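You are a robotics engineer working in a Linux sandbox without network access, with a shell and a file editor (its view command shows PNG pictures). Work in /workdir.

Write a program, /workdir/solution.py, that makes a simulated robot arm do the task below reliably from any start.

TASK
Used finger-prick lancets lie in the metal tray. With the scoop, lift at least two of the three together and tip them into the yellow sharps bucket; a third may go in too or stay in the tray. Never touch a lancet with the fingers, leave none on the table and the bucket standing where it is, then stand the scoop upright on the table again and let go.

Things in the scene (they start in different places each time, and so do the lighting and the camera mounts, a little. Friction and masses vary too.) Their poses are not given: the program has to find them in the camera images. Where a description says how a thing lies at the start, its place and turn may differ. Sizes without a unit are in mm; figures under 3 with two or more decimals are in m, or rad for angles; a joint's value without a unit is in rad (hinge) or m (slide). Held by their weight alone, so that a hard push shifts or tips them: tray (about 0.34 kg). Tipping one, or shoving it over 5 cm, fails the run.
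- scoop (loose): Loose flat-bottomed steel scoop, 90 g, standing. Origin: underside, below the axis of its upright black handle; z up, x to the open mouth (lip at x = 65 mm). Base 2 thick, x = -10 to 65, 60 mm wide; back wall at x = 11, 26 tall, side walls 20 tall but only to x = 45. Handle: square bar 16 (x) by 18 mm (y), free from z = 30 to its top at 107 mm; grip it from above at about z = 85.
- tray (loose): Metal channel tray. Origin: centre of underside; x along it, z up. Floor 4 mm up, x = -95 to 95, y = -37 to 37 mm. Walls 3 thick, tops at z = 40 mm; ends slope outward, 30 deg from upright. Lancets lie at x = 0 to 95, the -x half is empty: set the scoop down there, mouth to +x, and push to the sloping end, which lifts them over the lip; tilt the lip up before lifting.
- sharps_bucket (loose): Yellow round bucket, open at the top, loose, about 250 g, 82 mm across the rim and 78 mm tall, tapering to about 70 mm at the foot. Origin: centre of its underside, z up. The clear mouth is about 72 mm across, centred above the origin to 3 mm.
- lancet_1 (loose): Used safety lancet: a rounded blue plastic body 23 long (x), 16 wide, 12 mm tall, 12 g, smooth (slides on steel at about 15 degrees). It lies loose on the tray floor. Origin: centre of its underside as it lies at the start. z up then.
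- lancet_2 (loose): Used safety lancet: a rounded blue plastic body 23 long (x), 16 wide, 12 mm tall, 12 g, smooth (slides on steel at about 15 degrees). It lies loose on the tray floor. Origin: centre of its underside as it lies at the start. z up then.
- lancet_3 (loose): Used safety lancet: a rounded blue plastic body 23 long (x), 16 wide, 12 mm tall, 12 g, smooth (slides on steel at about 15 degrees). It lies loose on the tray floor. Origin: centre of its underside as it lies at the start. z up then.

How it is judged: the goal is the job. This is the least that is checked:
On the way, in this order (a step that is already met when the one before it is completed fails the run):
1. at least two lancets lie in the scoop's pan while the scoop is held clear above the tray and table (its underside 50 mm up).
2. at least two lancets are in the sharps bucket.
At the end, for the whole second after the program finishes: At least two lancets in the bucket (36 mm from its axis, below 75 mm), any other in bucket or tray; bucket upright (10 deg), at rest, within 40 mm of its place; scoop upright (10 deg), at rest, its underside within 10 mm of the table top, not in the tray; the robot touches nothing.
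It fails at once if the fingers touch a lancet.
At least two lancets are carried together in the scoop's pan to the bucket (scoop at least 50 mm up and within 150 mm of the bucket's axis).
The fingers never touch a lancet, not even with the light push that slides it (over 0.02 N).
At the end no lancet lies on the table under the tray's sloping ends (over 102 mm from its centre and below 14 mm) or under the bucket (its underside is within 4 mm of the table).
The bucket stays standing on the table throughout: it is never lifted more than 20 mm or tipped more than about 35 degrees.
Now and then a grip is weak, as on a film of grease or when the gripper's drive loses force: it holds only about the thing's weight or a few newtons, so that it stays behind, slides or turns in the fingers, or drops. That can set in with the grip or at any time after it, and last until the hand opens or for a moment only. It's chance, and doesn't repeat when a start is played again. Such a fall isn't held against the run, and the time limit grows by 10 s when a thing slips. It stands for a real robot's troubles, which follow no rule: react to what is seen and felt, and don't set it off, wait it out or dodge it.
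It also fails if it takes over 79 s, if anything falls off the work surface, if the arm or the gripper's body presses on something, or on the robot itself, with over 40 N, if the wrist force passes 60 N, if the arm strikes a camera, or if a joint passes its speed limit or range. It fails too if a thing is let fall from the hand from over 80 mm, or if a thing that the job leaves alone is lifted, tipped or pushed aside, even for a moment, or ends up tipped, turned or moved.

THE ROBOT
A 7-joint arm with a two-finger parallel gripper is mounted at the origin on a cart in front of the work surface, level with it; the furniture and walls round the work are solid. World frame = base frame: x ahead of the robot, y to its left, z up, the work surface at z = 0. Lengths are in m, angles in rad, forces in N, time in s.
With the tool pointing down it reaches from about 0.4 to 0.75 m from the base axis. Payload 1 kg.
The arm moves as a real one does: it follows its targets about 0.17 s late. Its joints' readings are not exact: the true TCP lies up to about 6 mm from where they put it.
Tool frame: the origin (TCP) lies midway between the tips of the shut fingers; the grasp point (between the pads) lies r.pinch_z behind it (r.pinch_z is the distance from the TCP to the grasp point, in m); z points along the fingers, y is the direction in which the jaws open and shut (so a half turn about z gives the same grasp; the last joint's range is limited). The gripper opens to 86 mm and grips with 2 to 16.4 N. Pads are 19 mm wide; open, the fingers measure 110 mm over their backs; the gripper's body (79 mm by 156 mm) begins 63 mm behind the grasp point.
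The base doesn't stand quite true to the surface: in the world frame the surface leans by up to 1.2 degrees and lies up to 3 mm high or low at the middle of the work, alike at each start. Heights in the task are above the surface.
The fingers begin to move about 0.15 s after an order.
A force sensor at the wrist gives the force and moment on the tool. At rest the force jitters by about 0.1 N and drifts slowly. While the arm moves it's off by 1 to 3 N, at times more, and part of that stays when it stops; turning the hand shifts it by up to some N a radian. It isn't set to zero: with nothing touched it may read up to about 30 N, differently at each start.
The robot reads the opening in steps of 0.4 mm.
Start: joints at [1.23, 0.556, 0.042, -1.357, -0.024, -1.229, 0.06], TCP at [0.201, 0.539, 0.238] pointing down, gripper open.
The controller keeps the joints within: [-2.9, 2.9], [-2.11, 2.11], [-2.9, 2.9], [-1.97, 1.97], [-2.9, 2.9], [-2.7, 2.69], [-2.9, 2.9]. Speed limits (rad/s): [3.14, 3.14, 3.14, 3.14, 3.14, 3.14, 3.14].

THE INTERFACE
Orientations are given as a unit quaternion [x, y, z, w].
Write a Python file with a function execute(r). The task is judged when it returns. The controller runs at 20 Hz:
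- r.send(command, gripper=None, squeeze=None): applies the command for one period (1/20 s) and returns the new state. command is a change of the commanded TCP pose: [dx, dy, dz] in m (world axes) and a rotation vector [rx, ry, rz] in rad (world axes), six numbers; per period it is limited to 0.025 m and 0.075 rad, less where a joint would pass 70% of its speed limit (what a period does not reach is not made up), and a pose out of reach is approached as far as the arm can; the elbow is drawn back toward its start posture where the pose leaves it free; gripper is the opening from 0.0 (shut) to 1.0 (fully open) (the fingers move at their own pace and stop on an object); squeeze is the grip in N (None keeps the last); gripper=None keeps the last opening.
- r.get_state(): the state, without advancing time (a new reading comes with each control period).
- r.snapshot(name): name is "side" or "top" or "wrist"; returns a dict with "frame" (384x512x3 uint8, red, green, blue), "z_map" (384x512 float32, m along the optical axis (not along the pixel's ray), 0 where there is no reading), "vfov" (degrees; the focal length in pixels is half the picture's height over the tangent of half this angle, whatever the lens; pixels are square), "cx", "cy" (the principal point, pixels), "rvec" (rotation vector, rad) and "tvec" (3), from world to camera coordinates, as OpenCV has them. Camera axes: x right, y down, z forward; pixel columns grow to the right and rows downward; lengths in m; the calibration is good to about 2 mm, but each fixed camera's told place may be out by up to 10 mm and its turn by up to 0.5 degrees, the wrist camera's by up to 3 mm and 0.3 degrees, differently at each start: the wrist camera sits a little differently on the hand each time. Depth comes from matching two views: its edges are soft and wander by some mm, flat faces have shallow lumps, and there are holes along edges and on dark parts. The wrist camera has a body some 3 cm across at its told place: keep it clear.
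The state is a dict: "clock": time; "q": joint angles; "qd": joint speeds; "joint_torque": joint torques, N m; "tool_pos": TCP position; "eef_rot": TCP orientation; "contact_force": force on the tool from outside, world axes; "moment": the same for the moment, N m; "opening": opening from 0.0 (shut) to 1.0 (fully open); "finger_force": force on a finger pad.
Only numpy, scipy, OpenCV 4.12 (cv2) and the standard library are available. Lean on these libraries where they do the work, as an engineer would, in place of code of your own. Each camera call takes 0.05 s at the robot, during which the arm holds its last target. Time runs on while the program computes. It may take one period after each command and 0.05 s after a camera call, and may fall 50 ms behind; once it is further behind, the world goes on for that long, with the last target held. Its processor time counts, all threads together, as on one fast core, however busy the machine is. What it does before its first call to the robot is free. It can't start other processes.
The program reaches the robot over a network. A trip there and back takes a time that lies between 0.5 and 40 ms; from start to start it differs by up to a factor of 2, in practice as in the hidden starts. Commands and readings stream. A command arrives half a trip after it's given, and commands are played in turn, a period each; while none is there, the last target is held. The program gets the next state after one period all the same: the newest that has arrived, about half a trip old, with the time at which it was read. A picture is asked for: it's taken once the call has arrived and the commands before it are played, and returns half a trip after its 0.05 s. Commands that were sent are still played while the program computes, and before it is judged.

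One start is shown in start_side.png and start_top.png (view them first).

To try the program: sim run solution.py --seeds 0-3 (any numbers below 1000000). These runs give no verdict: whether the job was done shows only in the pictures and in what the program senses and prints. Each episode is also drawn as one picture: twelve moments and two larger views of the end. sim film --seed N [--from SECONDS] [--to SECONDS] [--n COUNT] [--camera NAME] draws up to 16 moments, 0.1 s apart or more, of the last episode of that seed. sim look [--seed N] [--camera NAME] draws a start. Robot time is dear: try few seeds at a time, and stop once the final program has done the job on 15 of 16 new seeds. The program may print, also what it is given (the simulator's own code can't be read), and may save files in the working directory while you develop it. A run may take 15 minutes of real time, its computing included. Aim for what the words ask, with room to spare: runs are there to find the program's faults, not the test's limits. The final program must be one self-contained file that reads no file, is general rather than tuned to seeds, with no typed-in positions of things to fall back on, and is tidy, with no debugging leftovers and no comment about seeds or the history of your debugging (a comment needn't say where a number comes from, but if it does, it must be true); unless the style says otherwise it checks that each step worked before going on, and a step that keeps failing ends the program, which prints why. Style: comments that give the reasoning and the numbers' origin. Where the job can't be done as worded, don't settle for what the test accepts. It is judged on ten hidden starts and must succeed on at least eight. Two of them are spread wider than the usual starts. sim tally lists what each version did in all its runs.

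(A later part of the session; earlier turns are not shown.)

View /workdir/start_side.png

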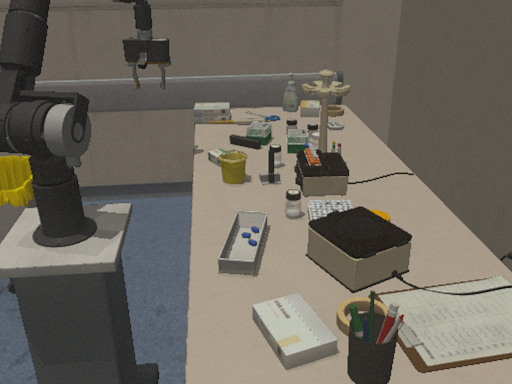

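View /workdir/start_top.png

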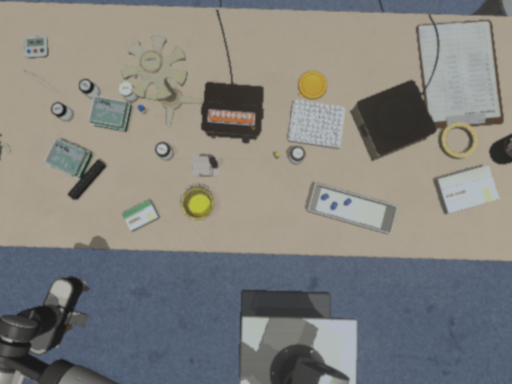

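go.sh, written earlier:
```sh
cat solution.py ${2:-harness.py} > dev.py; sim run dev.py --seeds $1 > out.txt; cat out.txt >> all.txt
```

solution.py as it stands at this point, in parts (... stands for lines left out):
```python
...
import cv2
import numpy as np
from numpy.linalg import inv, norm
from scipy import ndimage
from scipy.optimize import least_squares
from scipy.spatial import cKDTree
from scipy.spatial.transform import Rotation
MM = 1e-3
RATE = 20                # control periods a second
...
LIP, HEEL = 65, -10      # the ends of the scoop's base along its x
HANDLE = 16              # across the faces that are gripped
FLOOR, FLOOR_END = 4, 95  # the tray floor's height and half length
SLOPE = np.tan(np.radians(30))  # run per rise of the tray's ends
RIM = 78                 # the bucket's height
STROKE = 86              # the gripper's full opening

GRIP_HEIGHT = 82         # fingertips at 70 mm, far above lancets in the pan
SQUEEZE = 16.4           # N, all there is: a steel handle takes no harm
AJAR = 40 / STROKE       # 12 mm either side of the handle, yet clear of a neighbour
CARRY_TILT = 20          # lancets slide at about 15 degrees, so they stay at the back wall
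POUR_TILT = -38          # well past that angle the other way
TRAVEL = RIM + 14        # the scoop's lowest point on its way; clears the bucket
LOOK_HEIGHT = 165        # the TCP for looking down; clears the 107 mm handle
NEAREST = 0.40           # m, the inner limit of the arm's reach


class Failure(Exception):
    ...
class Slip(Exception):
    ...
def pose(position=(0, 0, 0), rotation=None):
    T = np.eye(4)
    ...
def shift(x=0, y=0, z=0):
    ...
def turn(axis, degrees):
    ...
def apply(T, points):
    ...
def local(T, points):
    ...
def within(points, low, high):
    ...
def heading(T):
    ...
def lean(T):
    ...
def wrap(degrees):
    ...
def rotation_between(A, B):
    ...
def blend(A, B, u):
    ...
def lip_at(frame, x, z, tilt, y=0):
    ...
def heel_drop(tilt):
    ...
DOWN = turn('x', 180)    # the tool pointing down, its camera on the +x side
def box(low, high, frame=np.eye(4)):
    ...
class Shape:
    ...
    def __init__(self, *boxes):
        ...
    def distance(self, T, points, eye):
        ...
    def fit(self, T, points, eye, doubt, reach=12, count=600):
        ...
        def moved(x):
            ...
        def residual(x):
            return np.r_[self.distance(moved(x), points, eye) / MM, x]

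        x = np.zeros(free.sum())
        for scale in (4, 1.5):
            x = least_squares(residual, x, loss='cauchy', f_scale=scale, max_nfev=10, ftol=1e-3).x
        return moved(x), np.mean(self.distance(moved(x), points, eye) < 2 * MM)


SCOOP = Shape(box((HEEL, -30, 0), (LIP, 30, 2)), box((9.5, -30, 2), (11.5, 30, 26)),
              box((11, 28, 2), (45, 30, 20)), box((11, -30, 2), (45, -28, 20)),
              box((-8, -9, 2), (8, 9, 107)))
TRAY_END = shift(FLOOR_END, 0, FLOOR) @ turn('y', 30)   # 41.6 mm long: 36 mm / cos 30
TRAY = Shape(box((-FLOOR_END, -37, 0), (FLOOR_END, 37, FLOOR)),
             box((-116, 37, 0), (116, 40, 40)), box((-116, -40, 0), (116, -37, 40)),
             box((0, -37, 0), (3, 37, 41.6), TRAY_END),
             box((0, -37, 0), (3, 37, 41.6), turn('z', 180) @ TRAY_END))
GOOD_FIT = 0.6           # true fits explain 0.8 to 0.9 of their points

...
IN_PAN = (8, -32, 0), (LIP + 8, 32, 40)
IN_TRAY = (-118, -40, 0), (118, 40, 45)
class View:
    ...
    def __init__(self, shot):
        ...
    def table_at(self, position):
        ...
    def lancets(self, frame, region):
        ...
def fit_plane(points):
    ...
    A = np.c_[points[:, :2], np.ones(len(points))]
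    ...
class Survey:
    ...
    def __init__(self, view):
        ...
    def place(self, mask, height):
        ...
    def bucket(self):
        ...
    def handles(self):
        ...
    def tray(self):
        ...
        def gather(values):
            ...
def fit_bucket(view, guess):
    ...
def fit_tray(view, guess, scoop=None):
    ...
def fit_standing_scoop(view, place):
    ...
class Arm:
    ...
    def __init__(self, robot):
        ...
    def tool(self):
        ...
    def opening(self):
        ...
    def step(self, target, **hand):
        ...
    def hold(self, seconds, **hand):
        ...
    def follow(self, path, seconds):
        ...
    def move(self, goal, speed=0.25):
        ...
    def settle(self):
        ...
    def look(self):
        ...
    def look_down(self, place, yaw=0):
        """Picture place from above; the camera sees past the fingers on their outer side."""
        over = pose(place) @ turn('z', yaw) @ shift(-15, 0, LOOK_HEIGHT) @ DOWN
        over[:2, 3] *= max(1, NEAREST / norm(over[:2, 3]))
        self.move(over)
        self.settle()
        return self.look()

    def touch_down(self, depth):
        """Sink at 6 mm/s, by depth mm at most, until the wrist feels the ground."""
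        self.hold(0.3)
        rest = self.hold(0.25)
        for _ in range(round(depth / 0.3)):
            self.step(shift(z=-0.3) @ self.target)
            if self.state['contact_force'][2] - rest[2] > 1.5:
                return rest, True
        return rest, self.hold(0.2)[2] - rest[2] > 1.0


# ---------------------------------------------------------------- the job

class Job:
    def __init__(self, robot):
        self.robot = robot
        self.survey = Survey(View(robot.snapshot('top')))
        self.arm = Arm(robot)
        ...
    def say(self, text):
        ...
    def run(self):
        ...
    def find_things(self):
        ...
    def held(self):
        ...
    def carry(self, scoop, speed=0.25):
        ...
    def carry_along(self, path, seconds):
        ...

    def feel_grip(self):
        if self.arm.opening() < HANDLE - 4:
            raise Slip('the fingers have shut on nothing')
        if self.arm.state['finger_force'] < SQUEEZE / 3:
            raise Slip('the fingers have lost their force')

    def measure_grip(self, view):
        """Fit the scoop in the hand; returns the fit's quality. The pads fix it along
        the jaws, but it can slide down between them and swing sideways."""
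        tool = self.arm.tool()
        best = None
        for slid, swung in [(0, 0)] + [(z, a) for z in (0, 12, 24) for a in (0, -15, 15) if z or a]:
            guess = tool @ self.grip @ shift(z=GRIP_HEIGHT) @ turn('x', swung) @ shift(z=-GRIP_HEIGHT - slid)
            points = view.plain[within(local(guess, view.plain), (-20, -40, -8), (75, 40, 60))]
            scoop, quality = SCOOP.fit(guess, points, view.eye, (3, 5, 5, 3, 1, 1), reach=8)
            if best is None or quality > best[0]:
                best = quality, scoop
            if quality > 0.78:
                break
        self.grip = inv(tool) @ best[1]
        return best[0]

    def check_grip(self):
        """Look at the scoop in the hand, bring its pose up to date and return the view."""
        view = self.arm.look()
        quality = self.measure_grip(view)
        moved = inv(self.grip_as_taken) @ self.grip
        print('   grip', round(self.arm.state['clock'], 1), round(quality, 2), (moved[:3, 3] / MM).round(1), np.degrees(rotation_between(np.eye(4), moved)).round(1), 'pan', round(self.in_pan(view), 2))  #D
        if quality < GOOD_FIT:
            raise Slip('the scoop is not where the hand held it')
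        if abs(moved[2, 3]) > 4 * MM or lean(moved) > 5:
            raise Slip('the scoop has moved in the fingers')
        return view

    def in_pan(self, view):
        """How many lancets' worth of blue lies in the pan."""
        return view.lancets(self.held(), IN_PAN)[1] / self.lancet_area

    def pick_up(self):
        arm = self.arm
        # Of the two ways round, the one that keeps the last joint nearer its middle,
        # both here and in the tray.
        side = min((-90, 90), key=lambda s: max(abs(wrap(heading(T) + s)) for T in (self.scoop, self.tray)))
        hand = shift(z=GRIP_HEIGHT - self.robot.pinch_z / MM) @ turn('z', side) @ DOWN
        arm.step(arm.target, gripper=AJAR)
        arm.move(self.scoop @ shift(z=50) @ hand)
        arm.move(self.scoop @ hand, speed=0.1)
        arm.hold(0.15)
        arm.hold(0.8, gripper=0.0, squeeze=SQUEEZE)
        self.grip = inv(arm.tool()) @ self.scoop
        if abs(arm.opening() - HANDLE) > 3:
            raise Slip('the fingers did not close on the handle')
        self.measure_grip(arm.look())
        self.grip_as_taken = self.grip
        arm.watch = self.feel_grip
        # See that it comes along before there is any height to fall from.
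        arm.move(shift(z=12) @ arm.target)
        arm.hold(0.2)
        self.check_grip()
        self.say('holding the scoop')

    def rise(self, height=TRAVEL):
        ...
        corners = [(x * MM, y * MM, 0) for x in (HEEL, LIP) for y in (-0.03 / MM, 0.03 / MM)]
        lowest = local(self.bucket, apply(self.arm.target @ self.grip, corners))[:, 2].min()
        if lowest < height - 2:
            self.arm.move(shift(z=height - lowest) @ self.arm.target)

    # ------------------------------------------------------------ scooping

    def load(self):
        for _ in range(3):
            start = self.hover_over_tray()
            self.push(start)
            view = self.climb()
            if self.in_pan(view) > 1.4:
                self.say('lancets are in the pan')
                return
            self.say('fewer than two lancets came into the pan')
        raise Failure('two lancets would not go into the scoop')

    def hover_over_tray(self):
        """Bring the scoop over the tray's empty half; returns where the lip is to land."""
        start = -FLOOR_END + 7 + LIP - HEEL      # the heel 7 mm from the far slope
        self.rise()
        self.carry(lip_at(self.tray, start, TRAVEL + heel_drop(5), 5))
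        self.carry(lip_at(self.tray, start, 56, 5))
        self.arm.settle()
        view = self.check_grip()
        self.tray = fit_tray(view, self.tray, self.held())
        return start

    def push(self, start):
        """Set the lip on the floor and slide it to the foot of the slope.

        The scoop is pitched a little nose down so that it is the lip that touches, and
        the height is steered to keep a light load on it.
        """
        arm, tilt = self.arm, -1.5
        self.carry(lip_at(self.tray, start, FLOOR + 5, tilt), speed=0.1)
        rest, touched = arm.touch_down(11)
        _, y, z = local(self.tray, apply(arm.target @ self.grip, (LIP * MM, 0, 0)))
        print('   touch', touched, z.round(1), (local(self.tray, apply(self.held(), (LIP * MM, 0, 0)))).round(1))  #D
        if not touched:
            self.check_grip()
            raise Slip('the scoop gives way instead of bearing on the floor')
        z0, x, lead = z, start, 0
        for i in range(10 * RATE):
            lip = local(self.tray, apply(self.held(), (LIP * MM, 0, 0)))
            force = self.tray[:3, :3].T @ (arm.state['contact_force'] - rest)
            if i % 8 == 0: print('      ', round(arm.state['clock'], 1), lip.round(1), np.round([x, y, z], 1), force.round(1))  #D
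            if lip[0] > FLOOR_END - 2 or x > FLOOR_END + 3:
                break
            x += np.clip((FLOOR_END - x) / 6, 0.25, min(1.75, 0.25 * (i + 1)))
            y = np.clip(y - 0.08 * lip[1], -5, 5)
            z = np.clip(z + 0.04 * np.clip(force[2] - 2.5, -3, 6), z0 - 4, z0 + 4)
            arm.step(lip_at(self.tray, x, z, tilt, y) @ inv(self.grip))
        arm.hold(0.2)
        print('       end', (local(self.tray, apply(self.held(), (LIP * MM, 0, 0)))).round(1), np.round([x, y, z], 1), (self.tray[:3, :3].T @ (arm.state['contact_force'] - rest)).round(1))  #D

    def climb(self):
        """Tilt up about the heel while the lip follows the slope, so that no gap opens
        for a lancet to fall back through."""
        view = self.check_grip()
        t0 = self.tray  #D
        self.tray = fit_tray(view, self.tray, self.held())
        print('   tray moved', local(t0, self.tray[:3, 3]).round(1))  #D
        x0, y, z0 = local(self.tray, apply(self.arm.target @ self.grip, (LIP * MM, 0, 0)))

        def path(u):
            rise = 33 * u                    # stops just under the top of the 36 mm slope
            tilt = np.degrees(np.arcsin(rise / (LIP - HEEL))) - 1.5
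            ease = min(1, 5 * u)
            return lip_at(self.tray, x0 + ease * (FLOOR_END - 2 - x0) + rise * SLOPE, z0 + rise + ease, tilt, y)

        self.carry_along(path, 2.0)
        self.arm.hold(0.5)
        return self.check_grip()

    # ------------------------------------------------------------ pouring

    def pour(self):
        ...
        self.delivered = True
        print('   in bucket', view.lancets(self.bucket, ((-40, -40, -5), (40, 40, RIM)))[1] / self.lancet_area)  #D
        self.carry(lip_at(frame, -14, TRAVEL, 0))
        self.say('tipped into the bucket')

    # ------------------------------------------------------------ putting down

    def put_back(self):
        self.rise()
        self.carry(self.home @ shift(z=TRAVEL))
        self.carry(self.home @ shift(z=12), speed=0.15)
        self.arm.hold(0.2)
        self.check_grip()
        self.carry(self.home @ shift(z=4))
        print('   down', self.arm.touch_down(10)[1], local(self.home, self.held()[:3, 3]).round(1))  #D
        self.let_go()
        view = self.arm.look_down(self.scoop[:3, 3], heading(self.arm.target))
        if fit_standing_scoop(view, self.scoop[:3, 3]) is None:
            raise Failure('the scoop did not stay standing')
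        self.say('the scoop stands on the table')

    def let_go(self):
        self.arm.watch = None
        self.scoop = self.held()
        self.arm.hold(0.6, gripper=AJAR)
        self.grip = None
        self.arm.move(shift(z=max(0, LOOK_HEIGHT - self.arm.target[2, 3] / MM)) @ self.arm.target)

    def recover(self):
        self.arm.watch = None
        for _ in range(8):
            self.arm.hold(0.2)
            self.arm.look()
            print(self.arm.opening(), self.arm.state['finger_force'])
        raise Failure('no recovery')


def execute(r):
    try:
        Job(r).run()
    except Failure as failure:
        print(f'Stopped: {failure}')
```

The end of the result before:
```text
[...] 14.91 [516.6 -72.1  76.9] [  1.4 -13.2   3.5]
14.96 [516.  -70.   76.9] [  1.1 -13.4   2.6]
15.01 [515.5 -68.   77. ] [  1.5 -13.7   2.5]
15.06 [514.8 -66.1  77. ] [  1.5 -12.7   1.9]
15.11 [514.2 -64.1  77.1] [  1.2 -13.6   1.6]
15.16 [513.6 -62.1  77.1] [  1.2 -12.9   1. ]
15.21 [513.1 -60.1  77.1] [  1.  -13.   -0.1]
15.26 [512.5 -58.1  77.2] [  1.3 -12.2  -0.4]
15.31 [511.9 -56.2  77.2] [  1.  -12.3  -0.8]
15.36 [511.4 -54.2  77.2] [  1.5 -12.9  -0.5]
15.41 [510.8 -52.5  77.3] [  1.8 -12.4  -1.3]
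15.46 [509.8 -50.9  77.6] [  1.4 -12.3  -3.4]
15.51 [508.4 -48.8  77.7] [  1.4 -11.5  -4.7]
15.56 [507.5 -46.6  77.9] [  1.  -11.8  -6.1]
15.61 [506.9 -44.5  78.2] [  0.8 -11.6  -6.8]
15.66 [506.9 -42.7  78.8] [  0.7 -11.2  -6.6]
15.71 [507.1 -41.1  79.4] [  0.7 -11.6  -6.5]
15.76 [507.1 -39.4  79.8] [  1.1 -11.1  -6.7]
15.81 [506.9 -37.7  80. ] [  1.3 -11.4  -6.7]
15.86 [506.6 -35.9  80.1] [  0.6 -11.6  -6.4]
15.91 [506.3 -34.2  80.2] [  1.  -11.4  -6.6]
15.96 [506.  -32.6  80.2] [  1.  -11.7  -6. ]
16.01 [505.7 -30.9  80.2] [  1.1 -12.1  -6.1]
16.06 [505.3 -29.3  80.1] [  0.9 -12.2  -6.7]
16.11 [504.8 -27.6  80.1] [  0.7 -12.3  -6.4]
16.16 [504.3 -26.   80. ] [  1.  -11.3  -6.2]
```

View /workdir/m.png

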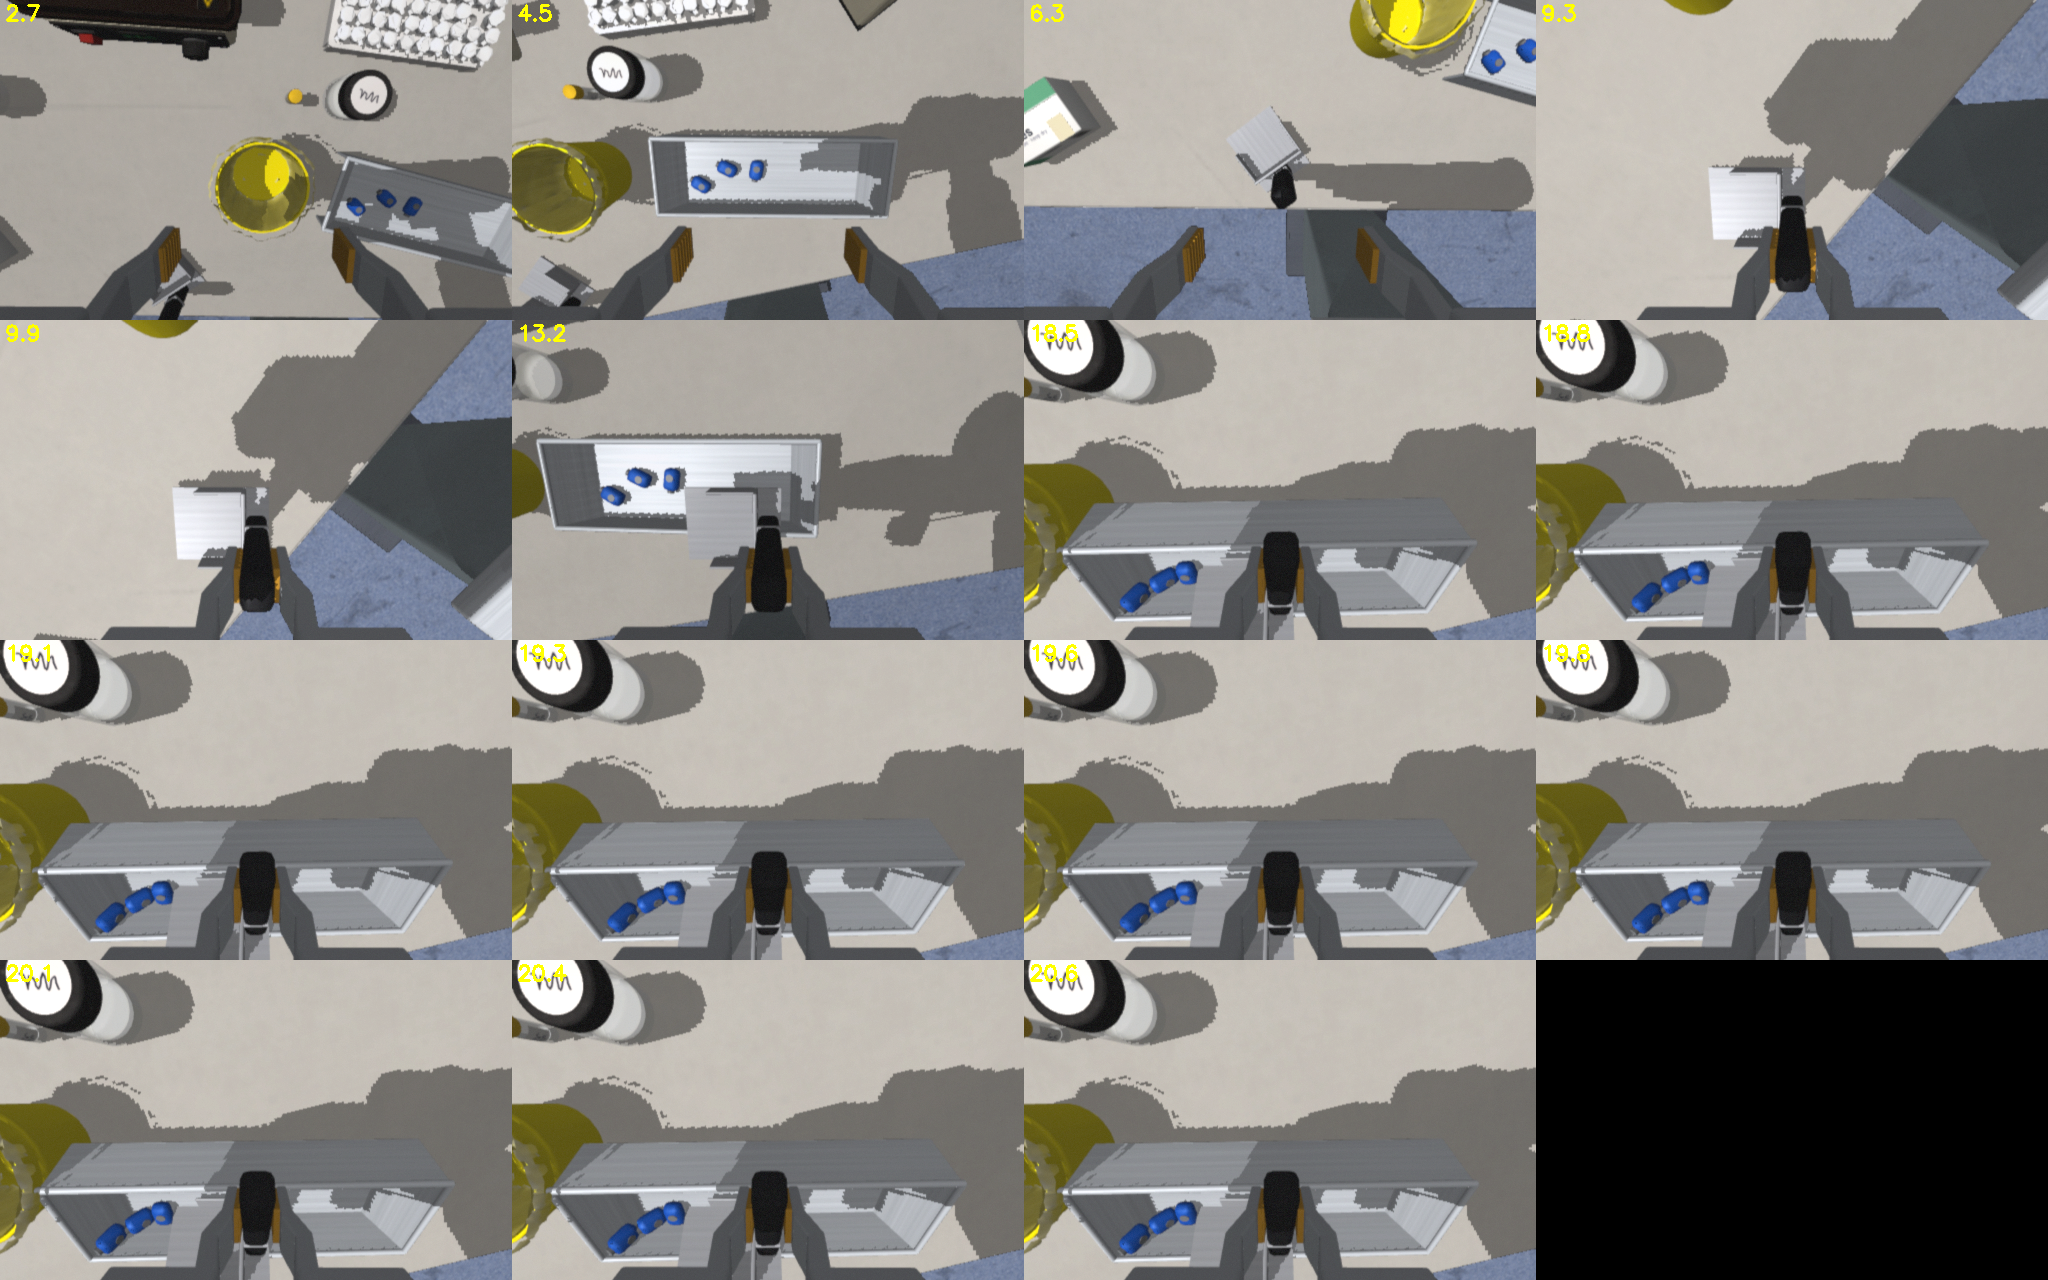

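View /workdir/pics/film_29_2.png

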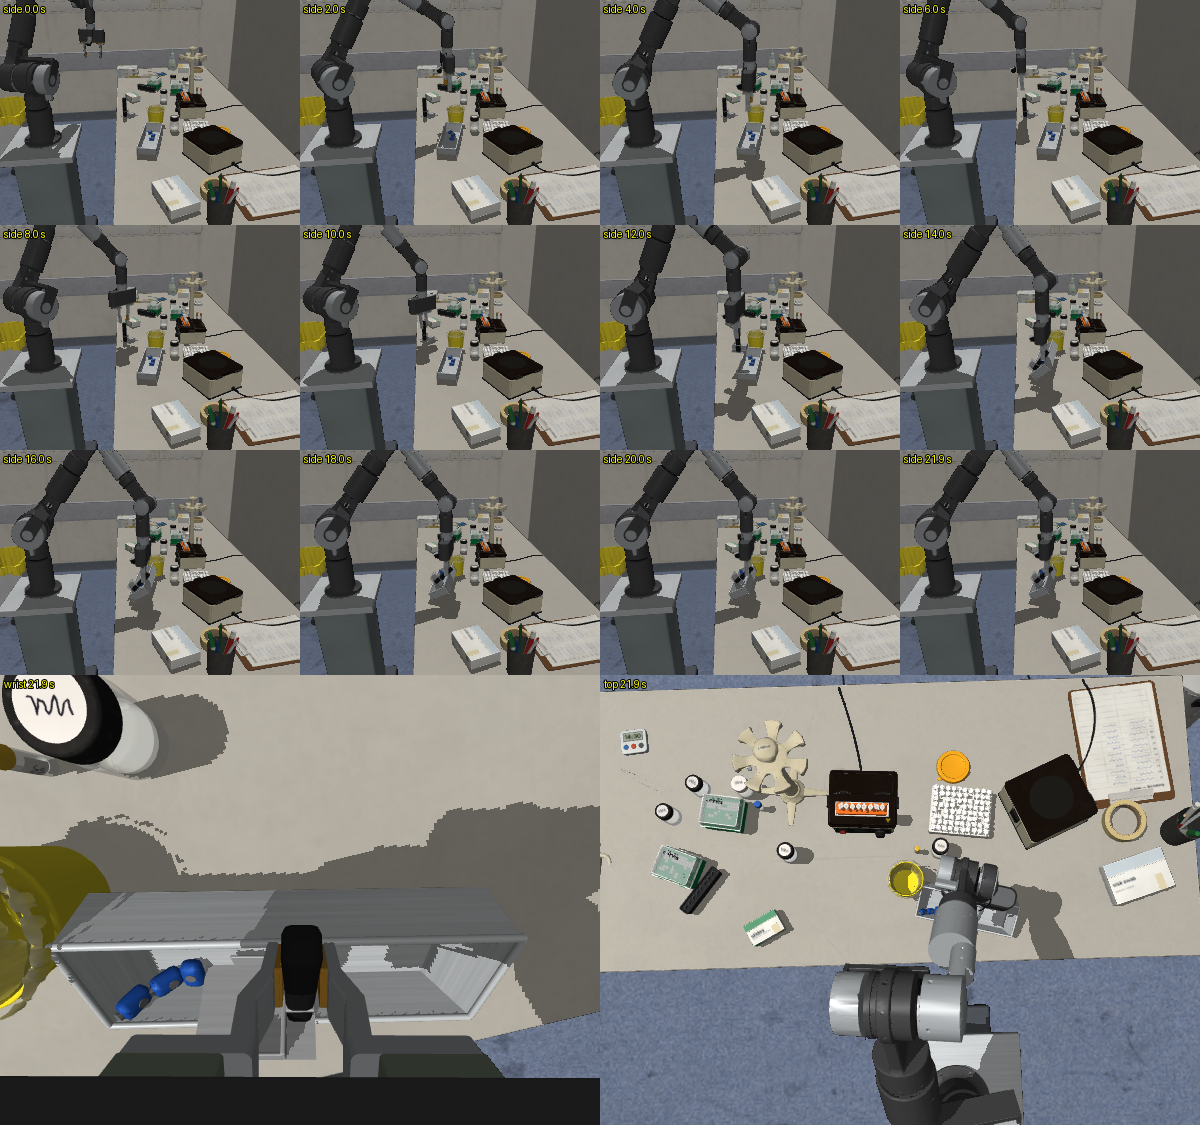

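```bash
cd /workdir; cat > an.py <<'E'
import pickle,sys
from solution import *
log,shots=pickle.load(open('d/r_0696cc59.pk','rb'))
rows=[]
for n,s,x in shots[4:7]:
    v=View(x); tool=pose(s['tool_pos'],Rotation.from_quat(s['eef_rot']))
    S=tool@inv(shift(z=70.5)@turn('z',-90)@DOWN)
    L=local(S,v.plain); L=L[within(L,(-30,-55,-25),(85,55,110))]
    ims=[]
    for a,b,m in ((1,2,(L[:,0]>14)&(L[:,0]<43)),(1,2,abs(L[:,0])<6),(0,2,abs(L[:,1]+15)<10),(0,1,abs(L[:,2]-2)<3)):
        im=np.full((500,480,3),255,np.uint8); o=(240 if a==1 else 110, 430 if b==2 else 250)
        for c,ax,h in zip(SCOOP.centre,SCOOP.axes,SCOOP.half):
            p=np.array([c+ax[0]*h[0]*i+ax[1]*h[1]*j for i,j in ((1,1),(1,-1),(-1,-1),(-1,1))])/MM
            cv2.polylines(im,[np.int32(np.c_[o[0]+4*p[:,a],o[1]-4*p[:,b]])],True,(150,150,255))
        for p in L[m]: cv2.circle(im,(int(o[0]+4*p[a]),int(o[1]-4*p[b])),0,(0,0,0))
        ims.append(im)
    rows.append(np.hstack(ims))
cv2.imwrite('m.png',np.vstack(rows))
E
python3 an.py
```

View /workdir/m.png

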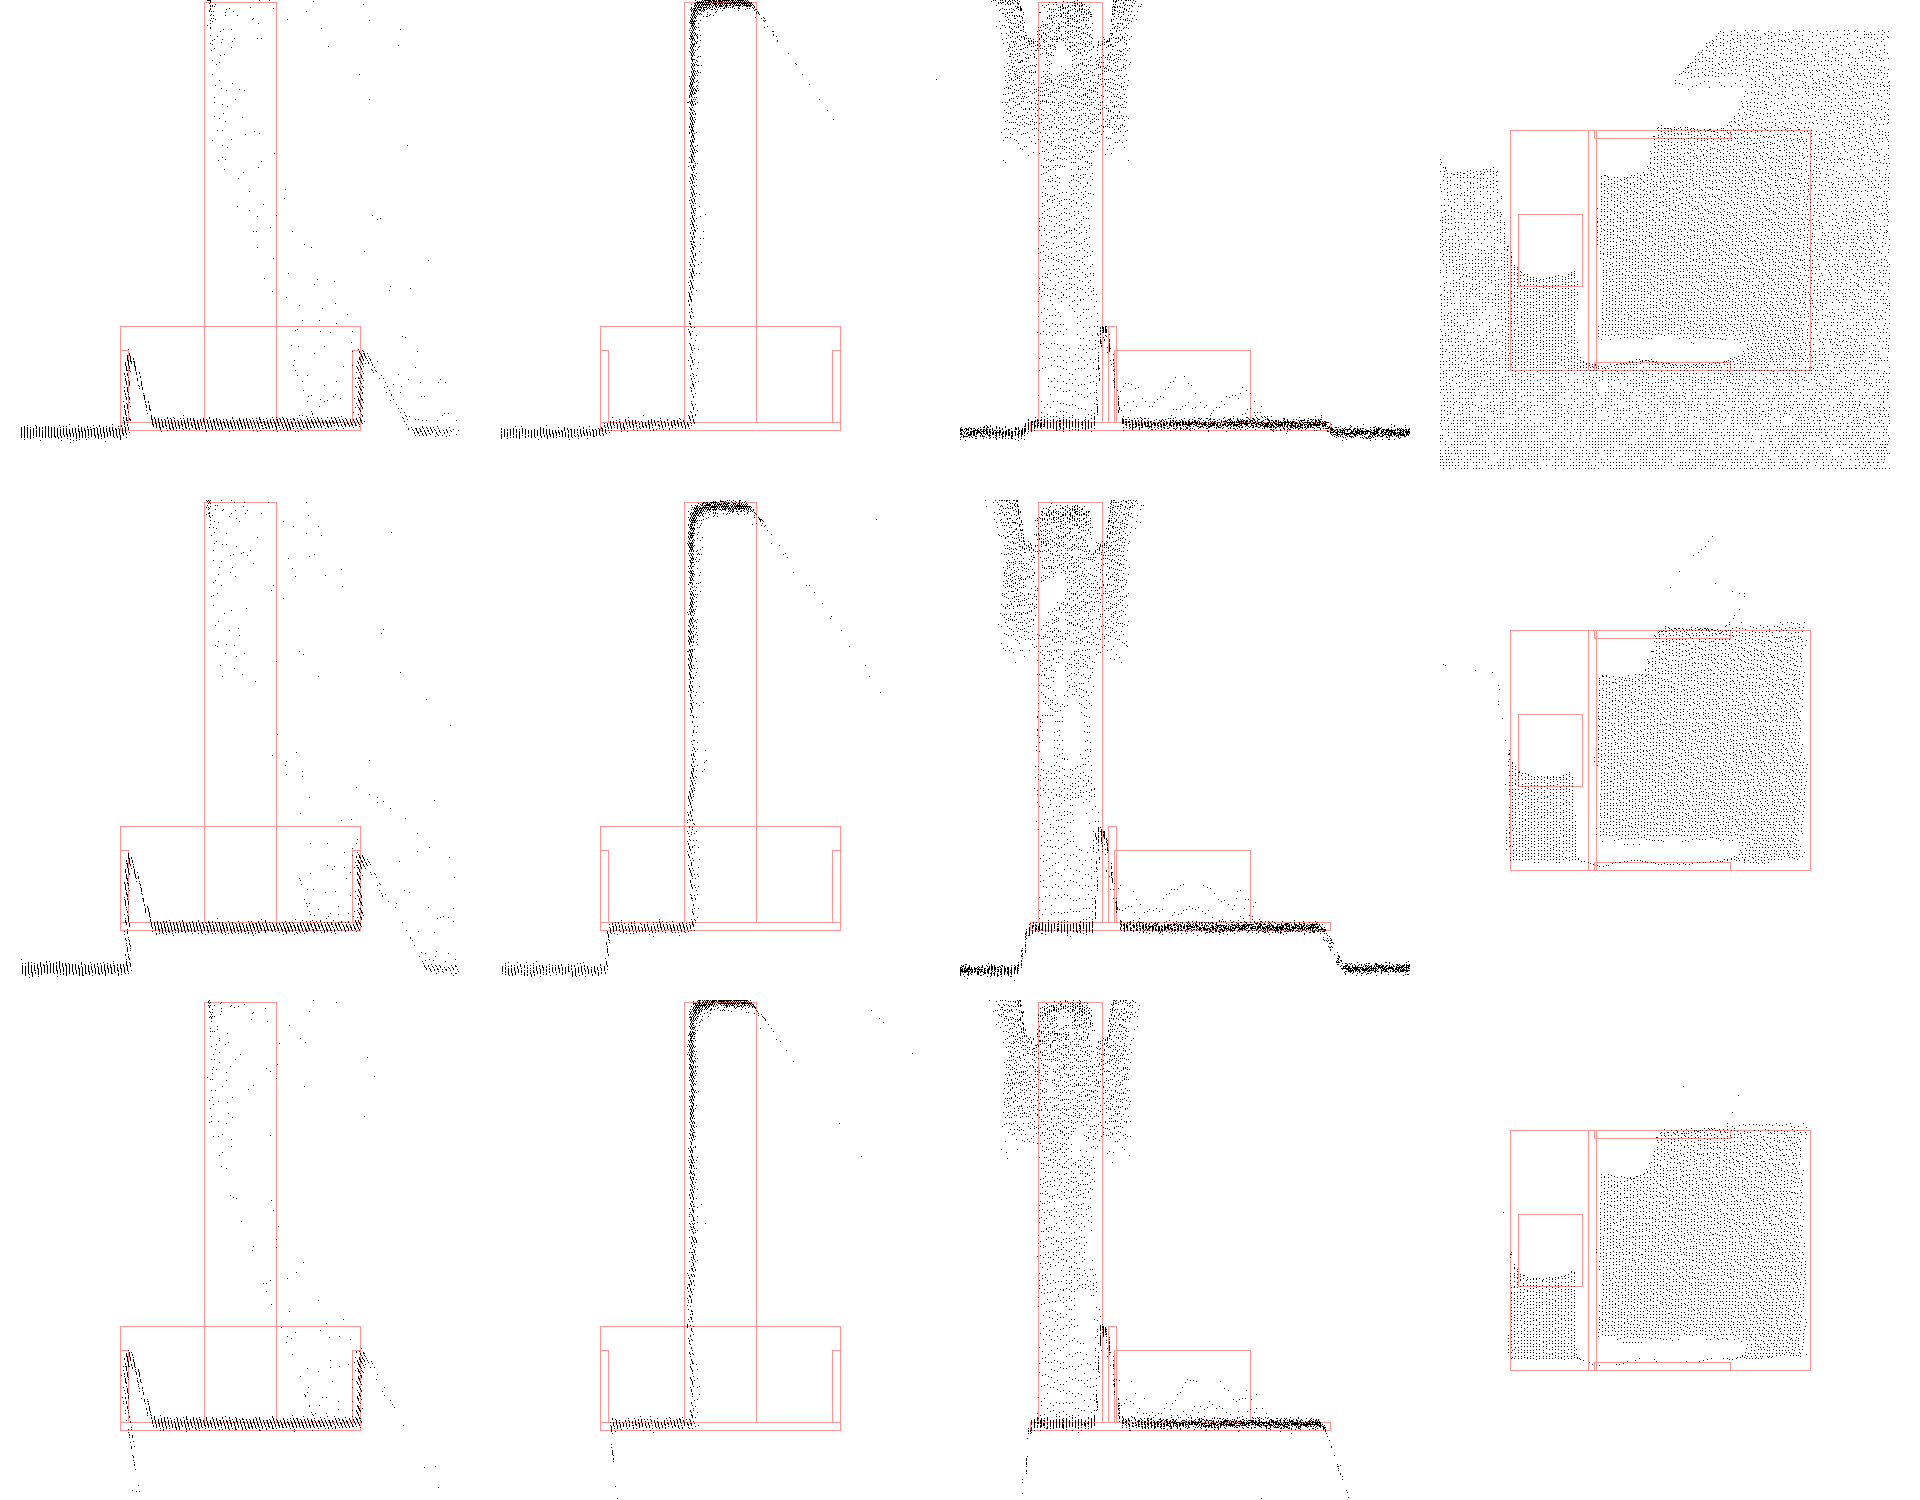

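```bash
cd /workdir; cat > ed.py <<'E'
import re
def sub(s,start,end,new):
    i=s.index(start); j=s.index(end,i); return s[:i]+new+s[j:]
def rep(s,a,b):
    assert s.count(a)==1,(s.count(a),a); return s.replace(a,b)
E
cat > e1.py <<'E'
from ed import *
s=open('solution.py').read()
s=rep(s,"TRAY_END = shift(","BAR = Shape(box((-8, -9, 2), (8, 9, 107)))              # the handle alone\nTRAY_END = shift(")
s=sub(s,"    def measure_grip","    def in_pan",'''    def measure_grip(self, view):
        """Bring the scoop's pose in the hand up to date; False if it is not there.

        The pads fix its pitch and heading, but it can slide between them and swing
        sideways. The handle's side and top show all of that, and nothing else can be in
        the slot between the fingers to spoil the fit, as the ground would under the pan.
        """
        tool = self.arm.tool()
        scoop = tool @ self.grip
        points = local(scoop, view.plain)
        slot = view.plain[within(points, (-4, -30, 28), (4, 30, 135))]
        if len(slot) < 150:
            return False
        scoop = scoop @ shift(z=np.percentile(local(scoop, slot)[:, 2], 95) - 107.5)
        scoop, quality = BAR.fit(scoop @ shift(z=0), slot, view.eye, (0, 10, 5, 15, 0, 0), reach=30, count=300)
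        # Along the jaws the camera's own offset shows: centre on the bar below the pads.
        points = local(scoop, view.plain)
        bar = points[within(points, (-14, -12, 32), (14, -6, 60))]
        if quality < GOOD_FIT or len(bar) < 30:
            return False
        self.grip = inv(tool) @ scoop @ shift(np.percentile(bar[:, 0], [5, 95]).mean())
        self.q = quality  #D
        return True

    def check_grip(self):
        """Look whether the scoop sits as it was taken; returns the view."""
        view = self.arm.look()
        if not self.measure_grip(view):
            raise Slip('the handle is not between the fingers')
        moved = inv(self.grip_as_taken) @ self.grip
        print('   grip', round(self.arm.state['clock'], 1), round(self.q, 2), (moved[:3, 3] / MM).round(1), np.degrees(rotation_between(np.eye(4), moved)).round(1), 'pan', round(self.in_pan(view), 2))  #D
        if abs(moved[2, 3]) > 4 * MM or lean(moved) > 4:
            raise Slip('the scoop has moved in the fingers')
        return view

''').replace("scoop @ shift(z=0), slot","scoop, slot")
s=rep(s,"""        self.grip = inv(arm.tool()) @ self.scoop
        if abs(arm.opening() - HANDLE) > 3:
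            raise Slip('the fingers did not close on the handle')
        self.measure_grip(arm.look())
""","""        self.grip = inv(hand)
        if abs(arm.opening() - HANDLE) > 3 or not self.measure_grip(arm.look()):
            raise Slip('the fingers did not close on the handle')
        print('   taken', (hand @ self.grip)[:3, 3].round(4))  #D
""")
s=sub(s,"    def touch_down","# ---------------------------------------------------------------- the job",'''    def lower(self, depth, speed, limit):
        """Sink by depth mm at speed mm/s; stops and returns True if the wrist meets limit N."""
        rest = self.hold(0.15)
        steps = max(1, round(depth / speed * RATE))
        for i in range(steps + 4):           # four more periods for the arm's lag
            self.step(shift(z=-depth / steps * (i < steps)) @ self.target)
            if self.state['contact_force'][2] - rest[2] > limit:
                return True
        return False


''')
s=sub(s,"    def load(self)","    def climb",'''    def load(self):
        for _ in range(3):
            self.enter_tray()
            self.push()
            if self.in_pan(self.climb()) > 1.4:
                self.say('lancets are in the pan')
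                return
            self.say('fewer than two lancets came into the pan')
        raise Failure('two lancets would not go into the scoop')

    def enter_tray(self):
        """Lower the scoop to just above the floor of the tray's empty half."""
        arm = self.arm
        self.rise()
        self.carry(lip_at(self.tray, LANDING, TRAVEL + heel_drop(5), 5))
        self.carry(lip_at(self.tray, LANDING, 54, 5))
        # There are 7 mm to spare on each side: line up by sight before going between the walls.
        for _ in range(3):
            arm.settle()
            self.tray = fit_tray(self.check_grip(), self.tray, self.held())
            x, y, _ = self.lip()
            self.carry(lip_at(self.tray, LANDING, 47, NOSE_DOWN))
            print('   hover', round(x - LANDING, 1), round(y, 1))  #D
            if abs(x - LANDING) > 4 or abs(y) > 3.5:
                continue
            arm.hold(0.15)
            if not arm.lower(47 - FLOOR - 5, speed=35, limit=4):
                return
            self.say('the scoop met something on its way into the tray')
            self.carry(lip_at(self.tray, LANDING, 54, 5))
        raise Failure('the scoop will not go into the tray')

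    def lip(self, tool=None):
        """The middle of the lip in the tray's frame, mm."""
        tool = self.arm.tool() if tool is None else tool
        return local(self.tray, apply(tool @ self.grip, (LIP * MM, 0, 0)))

    def push(self):
        """Set the lip on the floor and slide it to the foot of the slope.

        Friction in the joints makes a finely held force impossible, so the height is
        only nudged to keep the load between 2 and 8 N. That load keeps the lip under the
        lancets and helps the tray to stay put.
        """
        arm = self.arm
        rest = arm.hold(0.1)
        if not arm.lower(11, speed=7, limit=1.5):
            self.check_grip()
            raise Slip('the scoop gives way instead of bearing on the floor')
        x, y, z = self.lip(arm.target)
        floor = z
        print('   touch', z.round(1), self.lip().round(1))  #D
        for i in range(10 * RATE):
            lip = self.lip()
            force = self.tray[:3, :3].T @ (arm.state['contact_force'] - rest)
            if i % 16 == 15: print('      ', round(arm.state['clock'], 1), lip.round(1), np.round([x, y, z], 1), force.round(1))  #D
            if lip[0] > FLOOR_END - 2 or x > FLOOR_END + 3:
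                break
            # 35 mm/s, easing off toward the slope so that the arm's lag causes no shove.
            x += np.clip((FLOOR_END - x) / 6, 0.25, min(1.75, 0.25 * (i + 1)))
            y = np.clip(y - 0.08 * lip[1], -4, 4)
            z = np.clip(z + 0.04 * (force[2] - np.clip(force[2], 2, 8)), floor - 3, floor + 4)
            arm.step(lip_at(self.tray, x, z, NOSE_DOWN, y) @ inv(self.grip))
        arm.hold(0.2)
        print('       end', self.lip().round(1), np.round([x, y, z], 1), (self.tray[:3, :3].T @ (arm.state['contact_force'] - rest)).round(1))  #D

''')
s=rep(s,"local(self.tray, apply(self.arm.target @ self.grip, (LIP * MM, 0, 0)))","self.lip(self.arm.target)")
s=rep(s,"(LIP - HEEL))) - 1.5","(LIP - HEEL))) + NOSE_DOWN")
s=rep(s,"POUR_TILT = -38 ","NOSE_DOWN = -1.5         # while pushing, so that it is the lip that touches the floor\nLANDING = -FLOOR_END + 7 + LIP - HEEL   # the lip's x in the tray, the heel 7 mm from the slope\nPOUR_TILT = -38 ")
s=sub(s,"    def put_back","def execute",'''    def put_back(self):
        self.rise()
        self.carry(self.home @ shift(z=TRAVEL))
        self.carry(self.home @ shift(z=12), speed=0.15)
        self.arm.hold(0.2)
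        self.check_grip()
        self.set_down(self.home)
        view = self.arm.look_down(self.scoop[:3, 3], heading(self.arm.target))
        if fit_standing_scoop(view, self.scoop[:3, 3]) is None:
            raise Failure('the scoop did not stay standing')
        self.say('the scoop stands on the table')

    def set_down(self, spot):
        """From just above spot, stand the scoop there by feel and let go."""
        self.arm.watch = None
        self.carry(spot @ shift(z=4), speed=0.1)
        self.arm.hold(0.15)
        touched = self.arm.lower(9, speed=7, limit=1.5)
        print('   down', touched, local(spot, self.held()[:3, 3]).round(1))  #D
        self.scoop = spot
        self.let_go()

    def let_go(self):
        self.arm.hold(0.5, gripper=AJAR)
        self.grip = None
        self.arm.move(shift(z=max(0, LOOK_HEIGHT - self.arm.target[2, 3] / MM)) @ self.arm.target)

    # ------------------------------------------------------------ after a slip

    def recover(self):
        """Get the scoop standing free again, and find it, ready for a fresh grip."""
        arm = self.arm
        arm.watch = None
        print('   opening', arm.opening(), arm.state['finger_force'])  #D
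        if arm.opening() > HANDLE - 4 and self.measure_grip(arm.look()):
            self.park()
        else:
            self.scoop = self.held()
            self.let_go()
        place = self.scoop[:3, 3]
        self.scoop = fit_standing_scoop(arm.look_down(place, heading(arm.target)), place)
        if self.scoop is None:
            raise Failure('the scoop has fallen over')

    def park(self):
        """Stand the loosely held scoop on the nearest spot known to be free."""
        here = self.held()
        x, _, z = self.lip()
        if within(self.lip(), (-60, -12, 0), (120, 12, 60)):
            # Already in the tray: straight down, drawing back from the slope.
            spot = lip_at(self.tray, np.clip(x, LANDING, FLOOR_END - 3), FLOOR, 0)
        elif norm(here[:2, 3] - self.scoop[:2, 3]) < 0.015:
            spot = self.scoop
        else:
            spot = min(self.home, lip_at(self.tray, LANDING, FLOOR, 0), key=lambda T: norm(T[:2, 3] - here[:2, 3]))
            # The lip goes up first, so that nothing is spilled on the way.
            self.rise()
            lip = local(spot, apply(self.held(), (LIP * MM, 0, 0)))
            self.carry(pose(apply(spot, lip * MM)) @ turn('z', heading(here)) @ turn('y', -8) @ shift(-LIP, 0, heel_drop(8)))
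            self.carry(spot @ shift(z=TRAVEL) @ turn('y', -8))
            self.carry(spot @ shift(z=48), speed=0.15)
        self.set_down(spot)


''')
open('solution.py','w').write(s)
E
python3 e1.py; sh go.sh 2,5,6,7,8,9 || true; cat out.txt
```

```text
seed 2: ran (36.18 s, 0.49 s of it while the program computed)
  peaks (forces smoothed over 0.04 s; joint_speed as a share of its limit): {'wrist_N': 9.26, 'joint_speed': 0.49}
  printed:
    TAG 0f1eeaf1
    area 163.27812858188148 [ 11. -13.   8.] [88. 22. 17.]
    standing 0.87 [ 0.3716  0.2001 -0.0031] 36
       taken [-0.0009  0.0018 -0.0001]
       grip 9.9 0.98 [ 0. -0. -0.] [-0.1 -0.   0. ] pan 0.0
      9.9 s  holding the scoop
       grip 13.1 0.99 [ 0.4 -0.1 -0.1] [-0.1  0.   0. ] pan 0.0
       hover 0.5 -1.3
       touch 2.6 [-13.2  -0.2   4.2]
           17.0 [-1.4 -1.9  3.4] [8.1 2.3 2.7] [-2.2 -0.7  8.5]
           17.8 [28.  -0.5  2.9] [36.1  3.6  3.7] [-2.6 -0.  10. ]
           18.6 [56.9  2.1  3.1] [64.1  3.3  5. ] [-2.1 -0.3  9.4]
           19.4 [86.8  0.9  4.4] [90.2  0.2  5.3] [-0.6 -0.3  1.4]
           20.2 [92.7 -0.6  4.7] [95.9  0.4  3.9] [-0.5 -0.2 -0.5]
           end [95.2 -1.2  4.5] [96.2  0.4  3.8] [-0.8  0.1  1.1]
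       grip 20.4 0.98 [ 0.5 -0.1 -0. ] [-0.1  0.   0. ] pan 3.59
       tray moved [0.1 0.5 0.7]
       grip 23.1 0.98 [ 0.1  0.  -0. ] [-0.1 -0.   0. ] pan 2.71
     23.1 s  lancets are in the pan
       grip 24.8 0.98 [ 0.2 -0.  -0.1] [-0. -0.  0.] pan 2.71
       bucket moved [-1.  -0.2 -1.2]
       grip 28.3 0.97 [-0.1 -0.3 -0.1] [-0.2 -0.   0. ] pan 0.0
       in bucket 1.3603806056555101
     29.3 s  tipped into the bucket
       grip 31.4 0.99 [-0.  -0.3 -0. ] [-0.3 -0.   0. ] pan 0.0
       down True [ 0.2 -0.7  0.5]
    standing 0.73 [ 0.3727  0.2002 -0.003 ] 37
     34.8 s  the scoop stands on the table
seed 5: ran (35.03 s, 0.5 s of it while the program computed)
  peaks (forces smoothed over 0.04 s; joint_speed as a share of its limit): {'wrist_N': 13.9, 'joint_speed': 0.44}
  printed:
    TAG 0f1f68d6
    area 158.10103525000838 [11. -0.  8.] [86. 22. 17.]
    standing 0.86 [ 0.4372  0.1831 -0.0023] 49
       taken [-0.0012  0.0007 -0.0007]
       grip 9.2 0.99 [0.  0.1 0.1] [ 0.1 -0.   0. ] pan 0.0
      9.2 s  holding the scoop
       grip 12.2 0.99 [ 0.1 -0.1  0.1] [ 0.1 -0.   0. ] pan 0.0
       hover -0.5 -1.6
       touch 2.6 [-13.3  -0.    4. ]
           16.1 [ 0.6 -1.4  3.4] [8.1 2.1 2.6] [-1.7 -0.2  8.1]
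           16.9 [31.  -0.2  3.4] [36.1  3.2  2.7] [-1.8  0.1  7.6]
           17.7 [58.   2.4  2.7] [64.1  1.7  3.4] [-2.   0.8  8.3]
           18.5 [85.6  0.5  2.9] [90.2  0.   3.8] [-2.5 -0.6  8.4]
           end [93.7  0.2  3. ] [94.7 -0.3  3.9] [-2.2  0.3  8.6]
       grip 19.2 0.98 [ 0.7 -0.7  0.1] [-0.5 -0.   0. ] pan 3.6
       tray moved [0.1 0.5 0.5]
       grip 21.9 0.98 [ 0.1 -1.4  0.3] [-1.  0.  0.] pan 2.72
     21.9 s  lancets are in the pan
       grip 23.9 0.99 [ 0.2 -1.6  0.3] [-1.1 -0.   0. ] pan 2.7
       bucket moved [-2.2 -0.5 -1. ]
       grip 27.4 0.98 [-0.1 -1.4  0.2] [-0.9 -0.   0. ] pan 0.0
       in bucket 3.734086242061404
     28.4 s  tipped into the bucket
       grip 30.2 1.0 [-0.1 -1.4  0.2] [-0.9 -0.   0. ] pan 0.0
       down True [ 0.2 -0.9  0. ]
    standing 0.79 [ 0.4392  0.1843 -0.0023] 49
     33.6 s  the scoop stands on the table
seed 6: ran (36.97 s, 0.51 s of it while the program computed)
  peaks (forces smoothed over 0.04 s; joint_speed as a share of its limit): {'wrist_N': 14.94, 'joint_speed': 0.39}
  printed:
    TAG 0f1ee9cf
    area 160.27572502581157 [ 14. -20.  10.] [85. 21. 17.]
    standing 0.86 [0.4377 0.1054 0.0026] 77
       taken [-0.001   0.0015 -0.0014]
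       grip 9.4 0.99 [ 0.  -0.4  0.2] [-0.2 -0.  -0. ] pan 0.0
      9.4 s  holding the scoop
       grip 12.6 0.99 [-0.  -0.6 -0.1] [-0.4 -0.  -0. ] pan 0.0
       hover 0.3 -1.4
       touch 0.8 [-13.5  -0.2   2.5]
           16.8 [-3.7 -2.   0.7] [8.2 1.7 2.1] [-2.7 -0.  14.4]
           17.6 [28.   1.   1.1] [36.2  2.4  3.8] [-1.1 -0.2  7.8]
           18.4 [56.2  0.1  1.1] [64.2  1.7  3.9] [-1.5  0.7  7.9]
           19.2 [84.  -0.1  1.2] [90.3  1.6  3.9] [-1.2  0.5  7.7]
           20.0 [93.1 -0.   1.2] [95.9  1.7  3.9] [-1.1 -0.   8. ]
           end [93.8  0.   1.2] [95.9  1.7  3.9] [-0.9  0.   7.8]
       grip 20.2 0.99 [ 1.  -1.6  0.2] [-1.1 -0.  -0. ] pan 3.5
       tray moved [ 1.3 -0.3  0.3]
       grip 22.8 0.98 [-0.1 -1.1  0.1] [-0.8 -0.  -0. ] pan 3.04
     22.8 s  lancets are in the pan
       grip 25.8 0.98 [ 0.4 -1.1  0.3] [-0.8 -0.  -0. ] pan 3.0
       bucket moved [-4.3 -0.1 -1. ]
       grip 29.3 0.98 [ 0.2 -1.3  0.2] [-0.9 -0.  -0. ] pan 0.0
       in bucket 3.937118368025913
     30.3 s  tipped into the bucket
       grip 32.0 0.98 [-0.2 -1.5  0.1] [-1.1 -0.  -0. ] pan 0.0
       down True [-0.2 -0.9 -0.6]
    standing 0.75 [0.4391 0.1058 0.0027] 77
     35.5 s  the scoop stands on the table
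seed 7: ran (26.04 s, 0.44 s of it while the program computed)
  peaks (forces smoothed over 0.04 s; joint_speed as a share of its limit): {'wrist_N': 3.27, 'joint_speed': 0.24}
  printed:
    TAG 0f1eee23
    area 166.81148393425406 [ 10. -10.  10.] [82. 13. 18.]
    standing 0.78 [0.5402 0.2845 0.0019] 110
       taken [ 0.0002  0.0014 -0.0011]
       grip 9.8 0.98 [ 0.2 -1.2  0.7] [-0.7 -0.  -0. ] pan 0.0
      9.8 s  holding the scoop
       grip 13.8 0.97 [ 0.1 -1.4  0.2] [-0.8  0.  -0. ] pan 0.0
       hover 0.0 -1.7
       touch 1.2 [-13.4  -0.3   2.9]
           17.8 [ 2.5  1.4 -1.4] [8.2 0.6 1.2] [-0.8  0.1  3. ]
           18.6 [30.4 -0.6  0.4] [36.2  0.6  0.1] [-0.1  0.  -0.4]
           19.4 [57.9 -0.3 -0.7] [64.2  1.  -1.2] [-0.8  0.2  0.9]
           20.2 [85.7  0.1 -1.1] [90.3  1.3 -1.3] [-0.4  0.   4. ]
           end [93.9  0.2 -1.3] [94.4  1.1 -1.3] [-1.1  0.1  4. ]
       grip 20.9 1.0 [ 0.4 -1.   5. ] [-0.8  0.  -0. ] pan 3.59
     20.9 s  slip: the scoop has moved in the fingers
       opening 15.880944587327566 16.399817168712616
       down True [-0.7 -3.2 -0.1]
    standing 0.47 [ 0.4713 -0.1506  0.0056] 81
    Stopped: the scoop has fallen over
seed 8: ran (40.73 s, 0.38 s of it while the program computed)
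  peaks (forces smoothed over 0.04 s; joint_speed as a share of its limit): {'wrist_N': 12.42, 'joint_speed': 0.37}
  printed:
    TAG 1030ea5b
    area 146.63836447087982 [  5. -14.   8.] [82. 19. 18.]
    standing 0.81 [0.5408 0.0994 0.0036] 76
       taken [ 0.0006 -0.0007  0.0009]
      7.9 s  slip: the fingers have lost their force
       opening 16.241875146130464 2.993871085345745
       down False [-0.2 -0.8 -4.5]
    standing 0.79 [0.5426 0.0993 0.0036] 75
       taken [ 0.001   0.0003 -0.002 ]
       grip 14.6 0.98 [ 0.  -0.1  0.2] [-0.  0. -0.] pan 0.0
     14.6 s  holding the scoop
       grip 17.6 0.98 [0.1 0.1 0.1] [ 0.1  0.  -0. ] pan 0.0
       hover -0.2 -1.1
       touch 1.2 [-13.2  -0.1   2.6]
           21.6 [-1.1 -0.8  0.4] [8.5 1.7 1.5] [-2.9  0.4 12.7]
           22.4 [28.5  0.8  0.8] [36.5  1.7  3.1] [-1.6 -0.3  8.6]
           23.2 [56.7  0.2  1.1] [64.5  1.1  3.4] [-1.9  0.1  8.5]
           24.0 [84.4 -0.1  1.3] [90.4  1.1  3.5] [-2.1  0.2  8.3]
           24.8 [93.  -0.   1.4] [96.   1.1  3.6] [-1.9  0.1  8.4]
           end [94.   0.   1.4] [96.2  1.1  3.6] [-1.7 -0.2  8.1]
       grip 25.1 0.98 [ 1.2 -0.9  0.3] [-0.6 -0.  -0. ] pan 3.32
       tray moved [1.8 0.2 0.4]
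       grip 27.7 0.99 [-0.1 -1.2  0.1] [-0.8 -0.  -0. ] pan 2.69
     27.7 s  lancets are in the pan
       grip 29.7 0.99 [ 0.1 -1.2  0.1] [-0.8 -0.  -0. ] pan 2.67
       bucket moved [-3.5 -0.  -1.1]
       grip 33.2 0.99 [-0.1 -1.1  0.2] [-0.8 -0.  -0. ] pan 0.0
       in bucket 2.7146128939476326
     34.2 s  tipped into the bucket
       grip 35.8 0.99 [-0.2 -0.5  0.3] [-0.4 -0.  -0. ] pan 0.0
       down True [-0.3 -0.9 -1.2]
    standing 0.78 [0.5419 0.0989 0.0037] 76
     39.3 s  the scoop stands on the table
seed 9: ran (35.88 s, 0.28 s of it while the program computed)
  peaks (forces smoothed over 0.04 s; joint_speed as a share of its limit): {'wrist_N': 12.98, 'joint_speed': 0.43}
  printed:
    TAG 1072118b
    area 132.23260730898062 [ 10. -16.  11.] [86. 27. 17.]
    standing 0.82 [0.5303 0.1284 0.0026] 127
       taken [-0.001  -0.0007 -0.0011]
       grip 9.2 0.98 [0.1 0.2 0.2] [ 0.4 -0.   0. ] pan 0.0
      9.2 s  holding the scoop
       grip 12.4 0.99 [-0.1  0.2 -0.1] [0.3 0.  0. ] pan 0.0
       hover -0.1 -1.7
       touch 1.6 [-13.2   0.1   2.9]
           16.4 [-2.7 -1.5  1.1] [8.5 1.4 2.7] [-2.1  0.  13.2]
           17.2 [28.2  0.6  1.5] [36.5  2.   4.2] [-1.6  0.2  8.2]
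           18.0 [56.5  0.1  1.8] [64.5  1.6  4.4] [-1.9  0.   8. ]
           18.8 [84.1 -0.1  2. ] [90.4  1.6  4.4] [-1.3  0.1  8.2]
           19.6 [92.9 -0.   2. ] [96.   1.7  4.5] [-1.6  0.3  7.9]
           end [93.8  0.   2. ] [96.2  1.7  4.5] [-1.7  0.1  7.8]
       grip 19.9 0.97 [ 0.7 -0.1  0.1] [0.1 0.  0. ] pan 4.01
       tray moved [1.1 0.1 0.7]
       grip 22.5 0.98 [-0.1 -0.4  0.2] [-0.1  0.   0. ] pan 3.37
     22.5 s  lancets are in the pan
       grip 24.9 0.98 [-0.2 -0.3  0.3] [0. 0. 0.] pan 3.39
       bucket moved [-3.2 -0.2 -1.7]
       grip 28.4 0.99 [-0.3 -0.6  0.3] [-0.4 -0.   0. ] pan 0.0
       in bucket 2.683497640220047
     29.4 s  tipped into the bucket
       grip 31.1 0.99 [-0.2 -0.1  0.2] [ 0. -0. -0.] pan 0.0
       down True [-0.6  0.4 -0.6]
    standing 0.77 [0.5312 0.1276 0.0026] 127
     34.5 s  the scoop stands on the table
seed 2 drawn, picture: /workdir/pics/film_35_2.png
seed 5 drawn, picture: /workdir/pics/film_35_5.png
seed 6 drawn, picture: /workdir/pics/film_35_6.png
seed 7 drawn, picture: /workdir/pics/film_35_7.png
seed 8 drawn, picture: /workdir/pics/film_35_8.png
seed 9 drawn, picture: /workdir/pics/film_35_9.png
6 run
```

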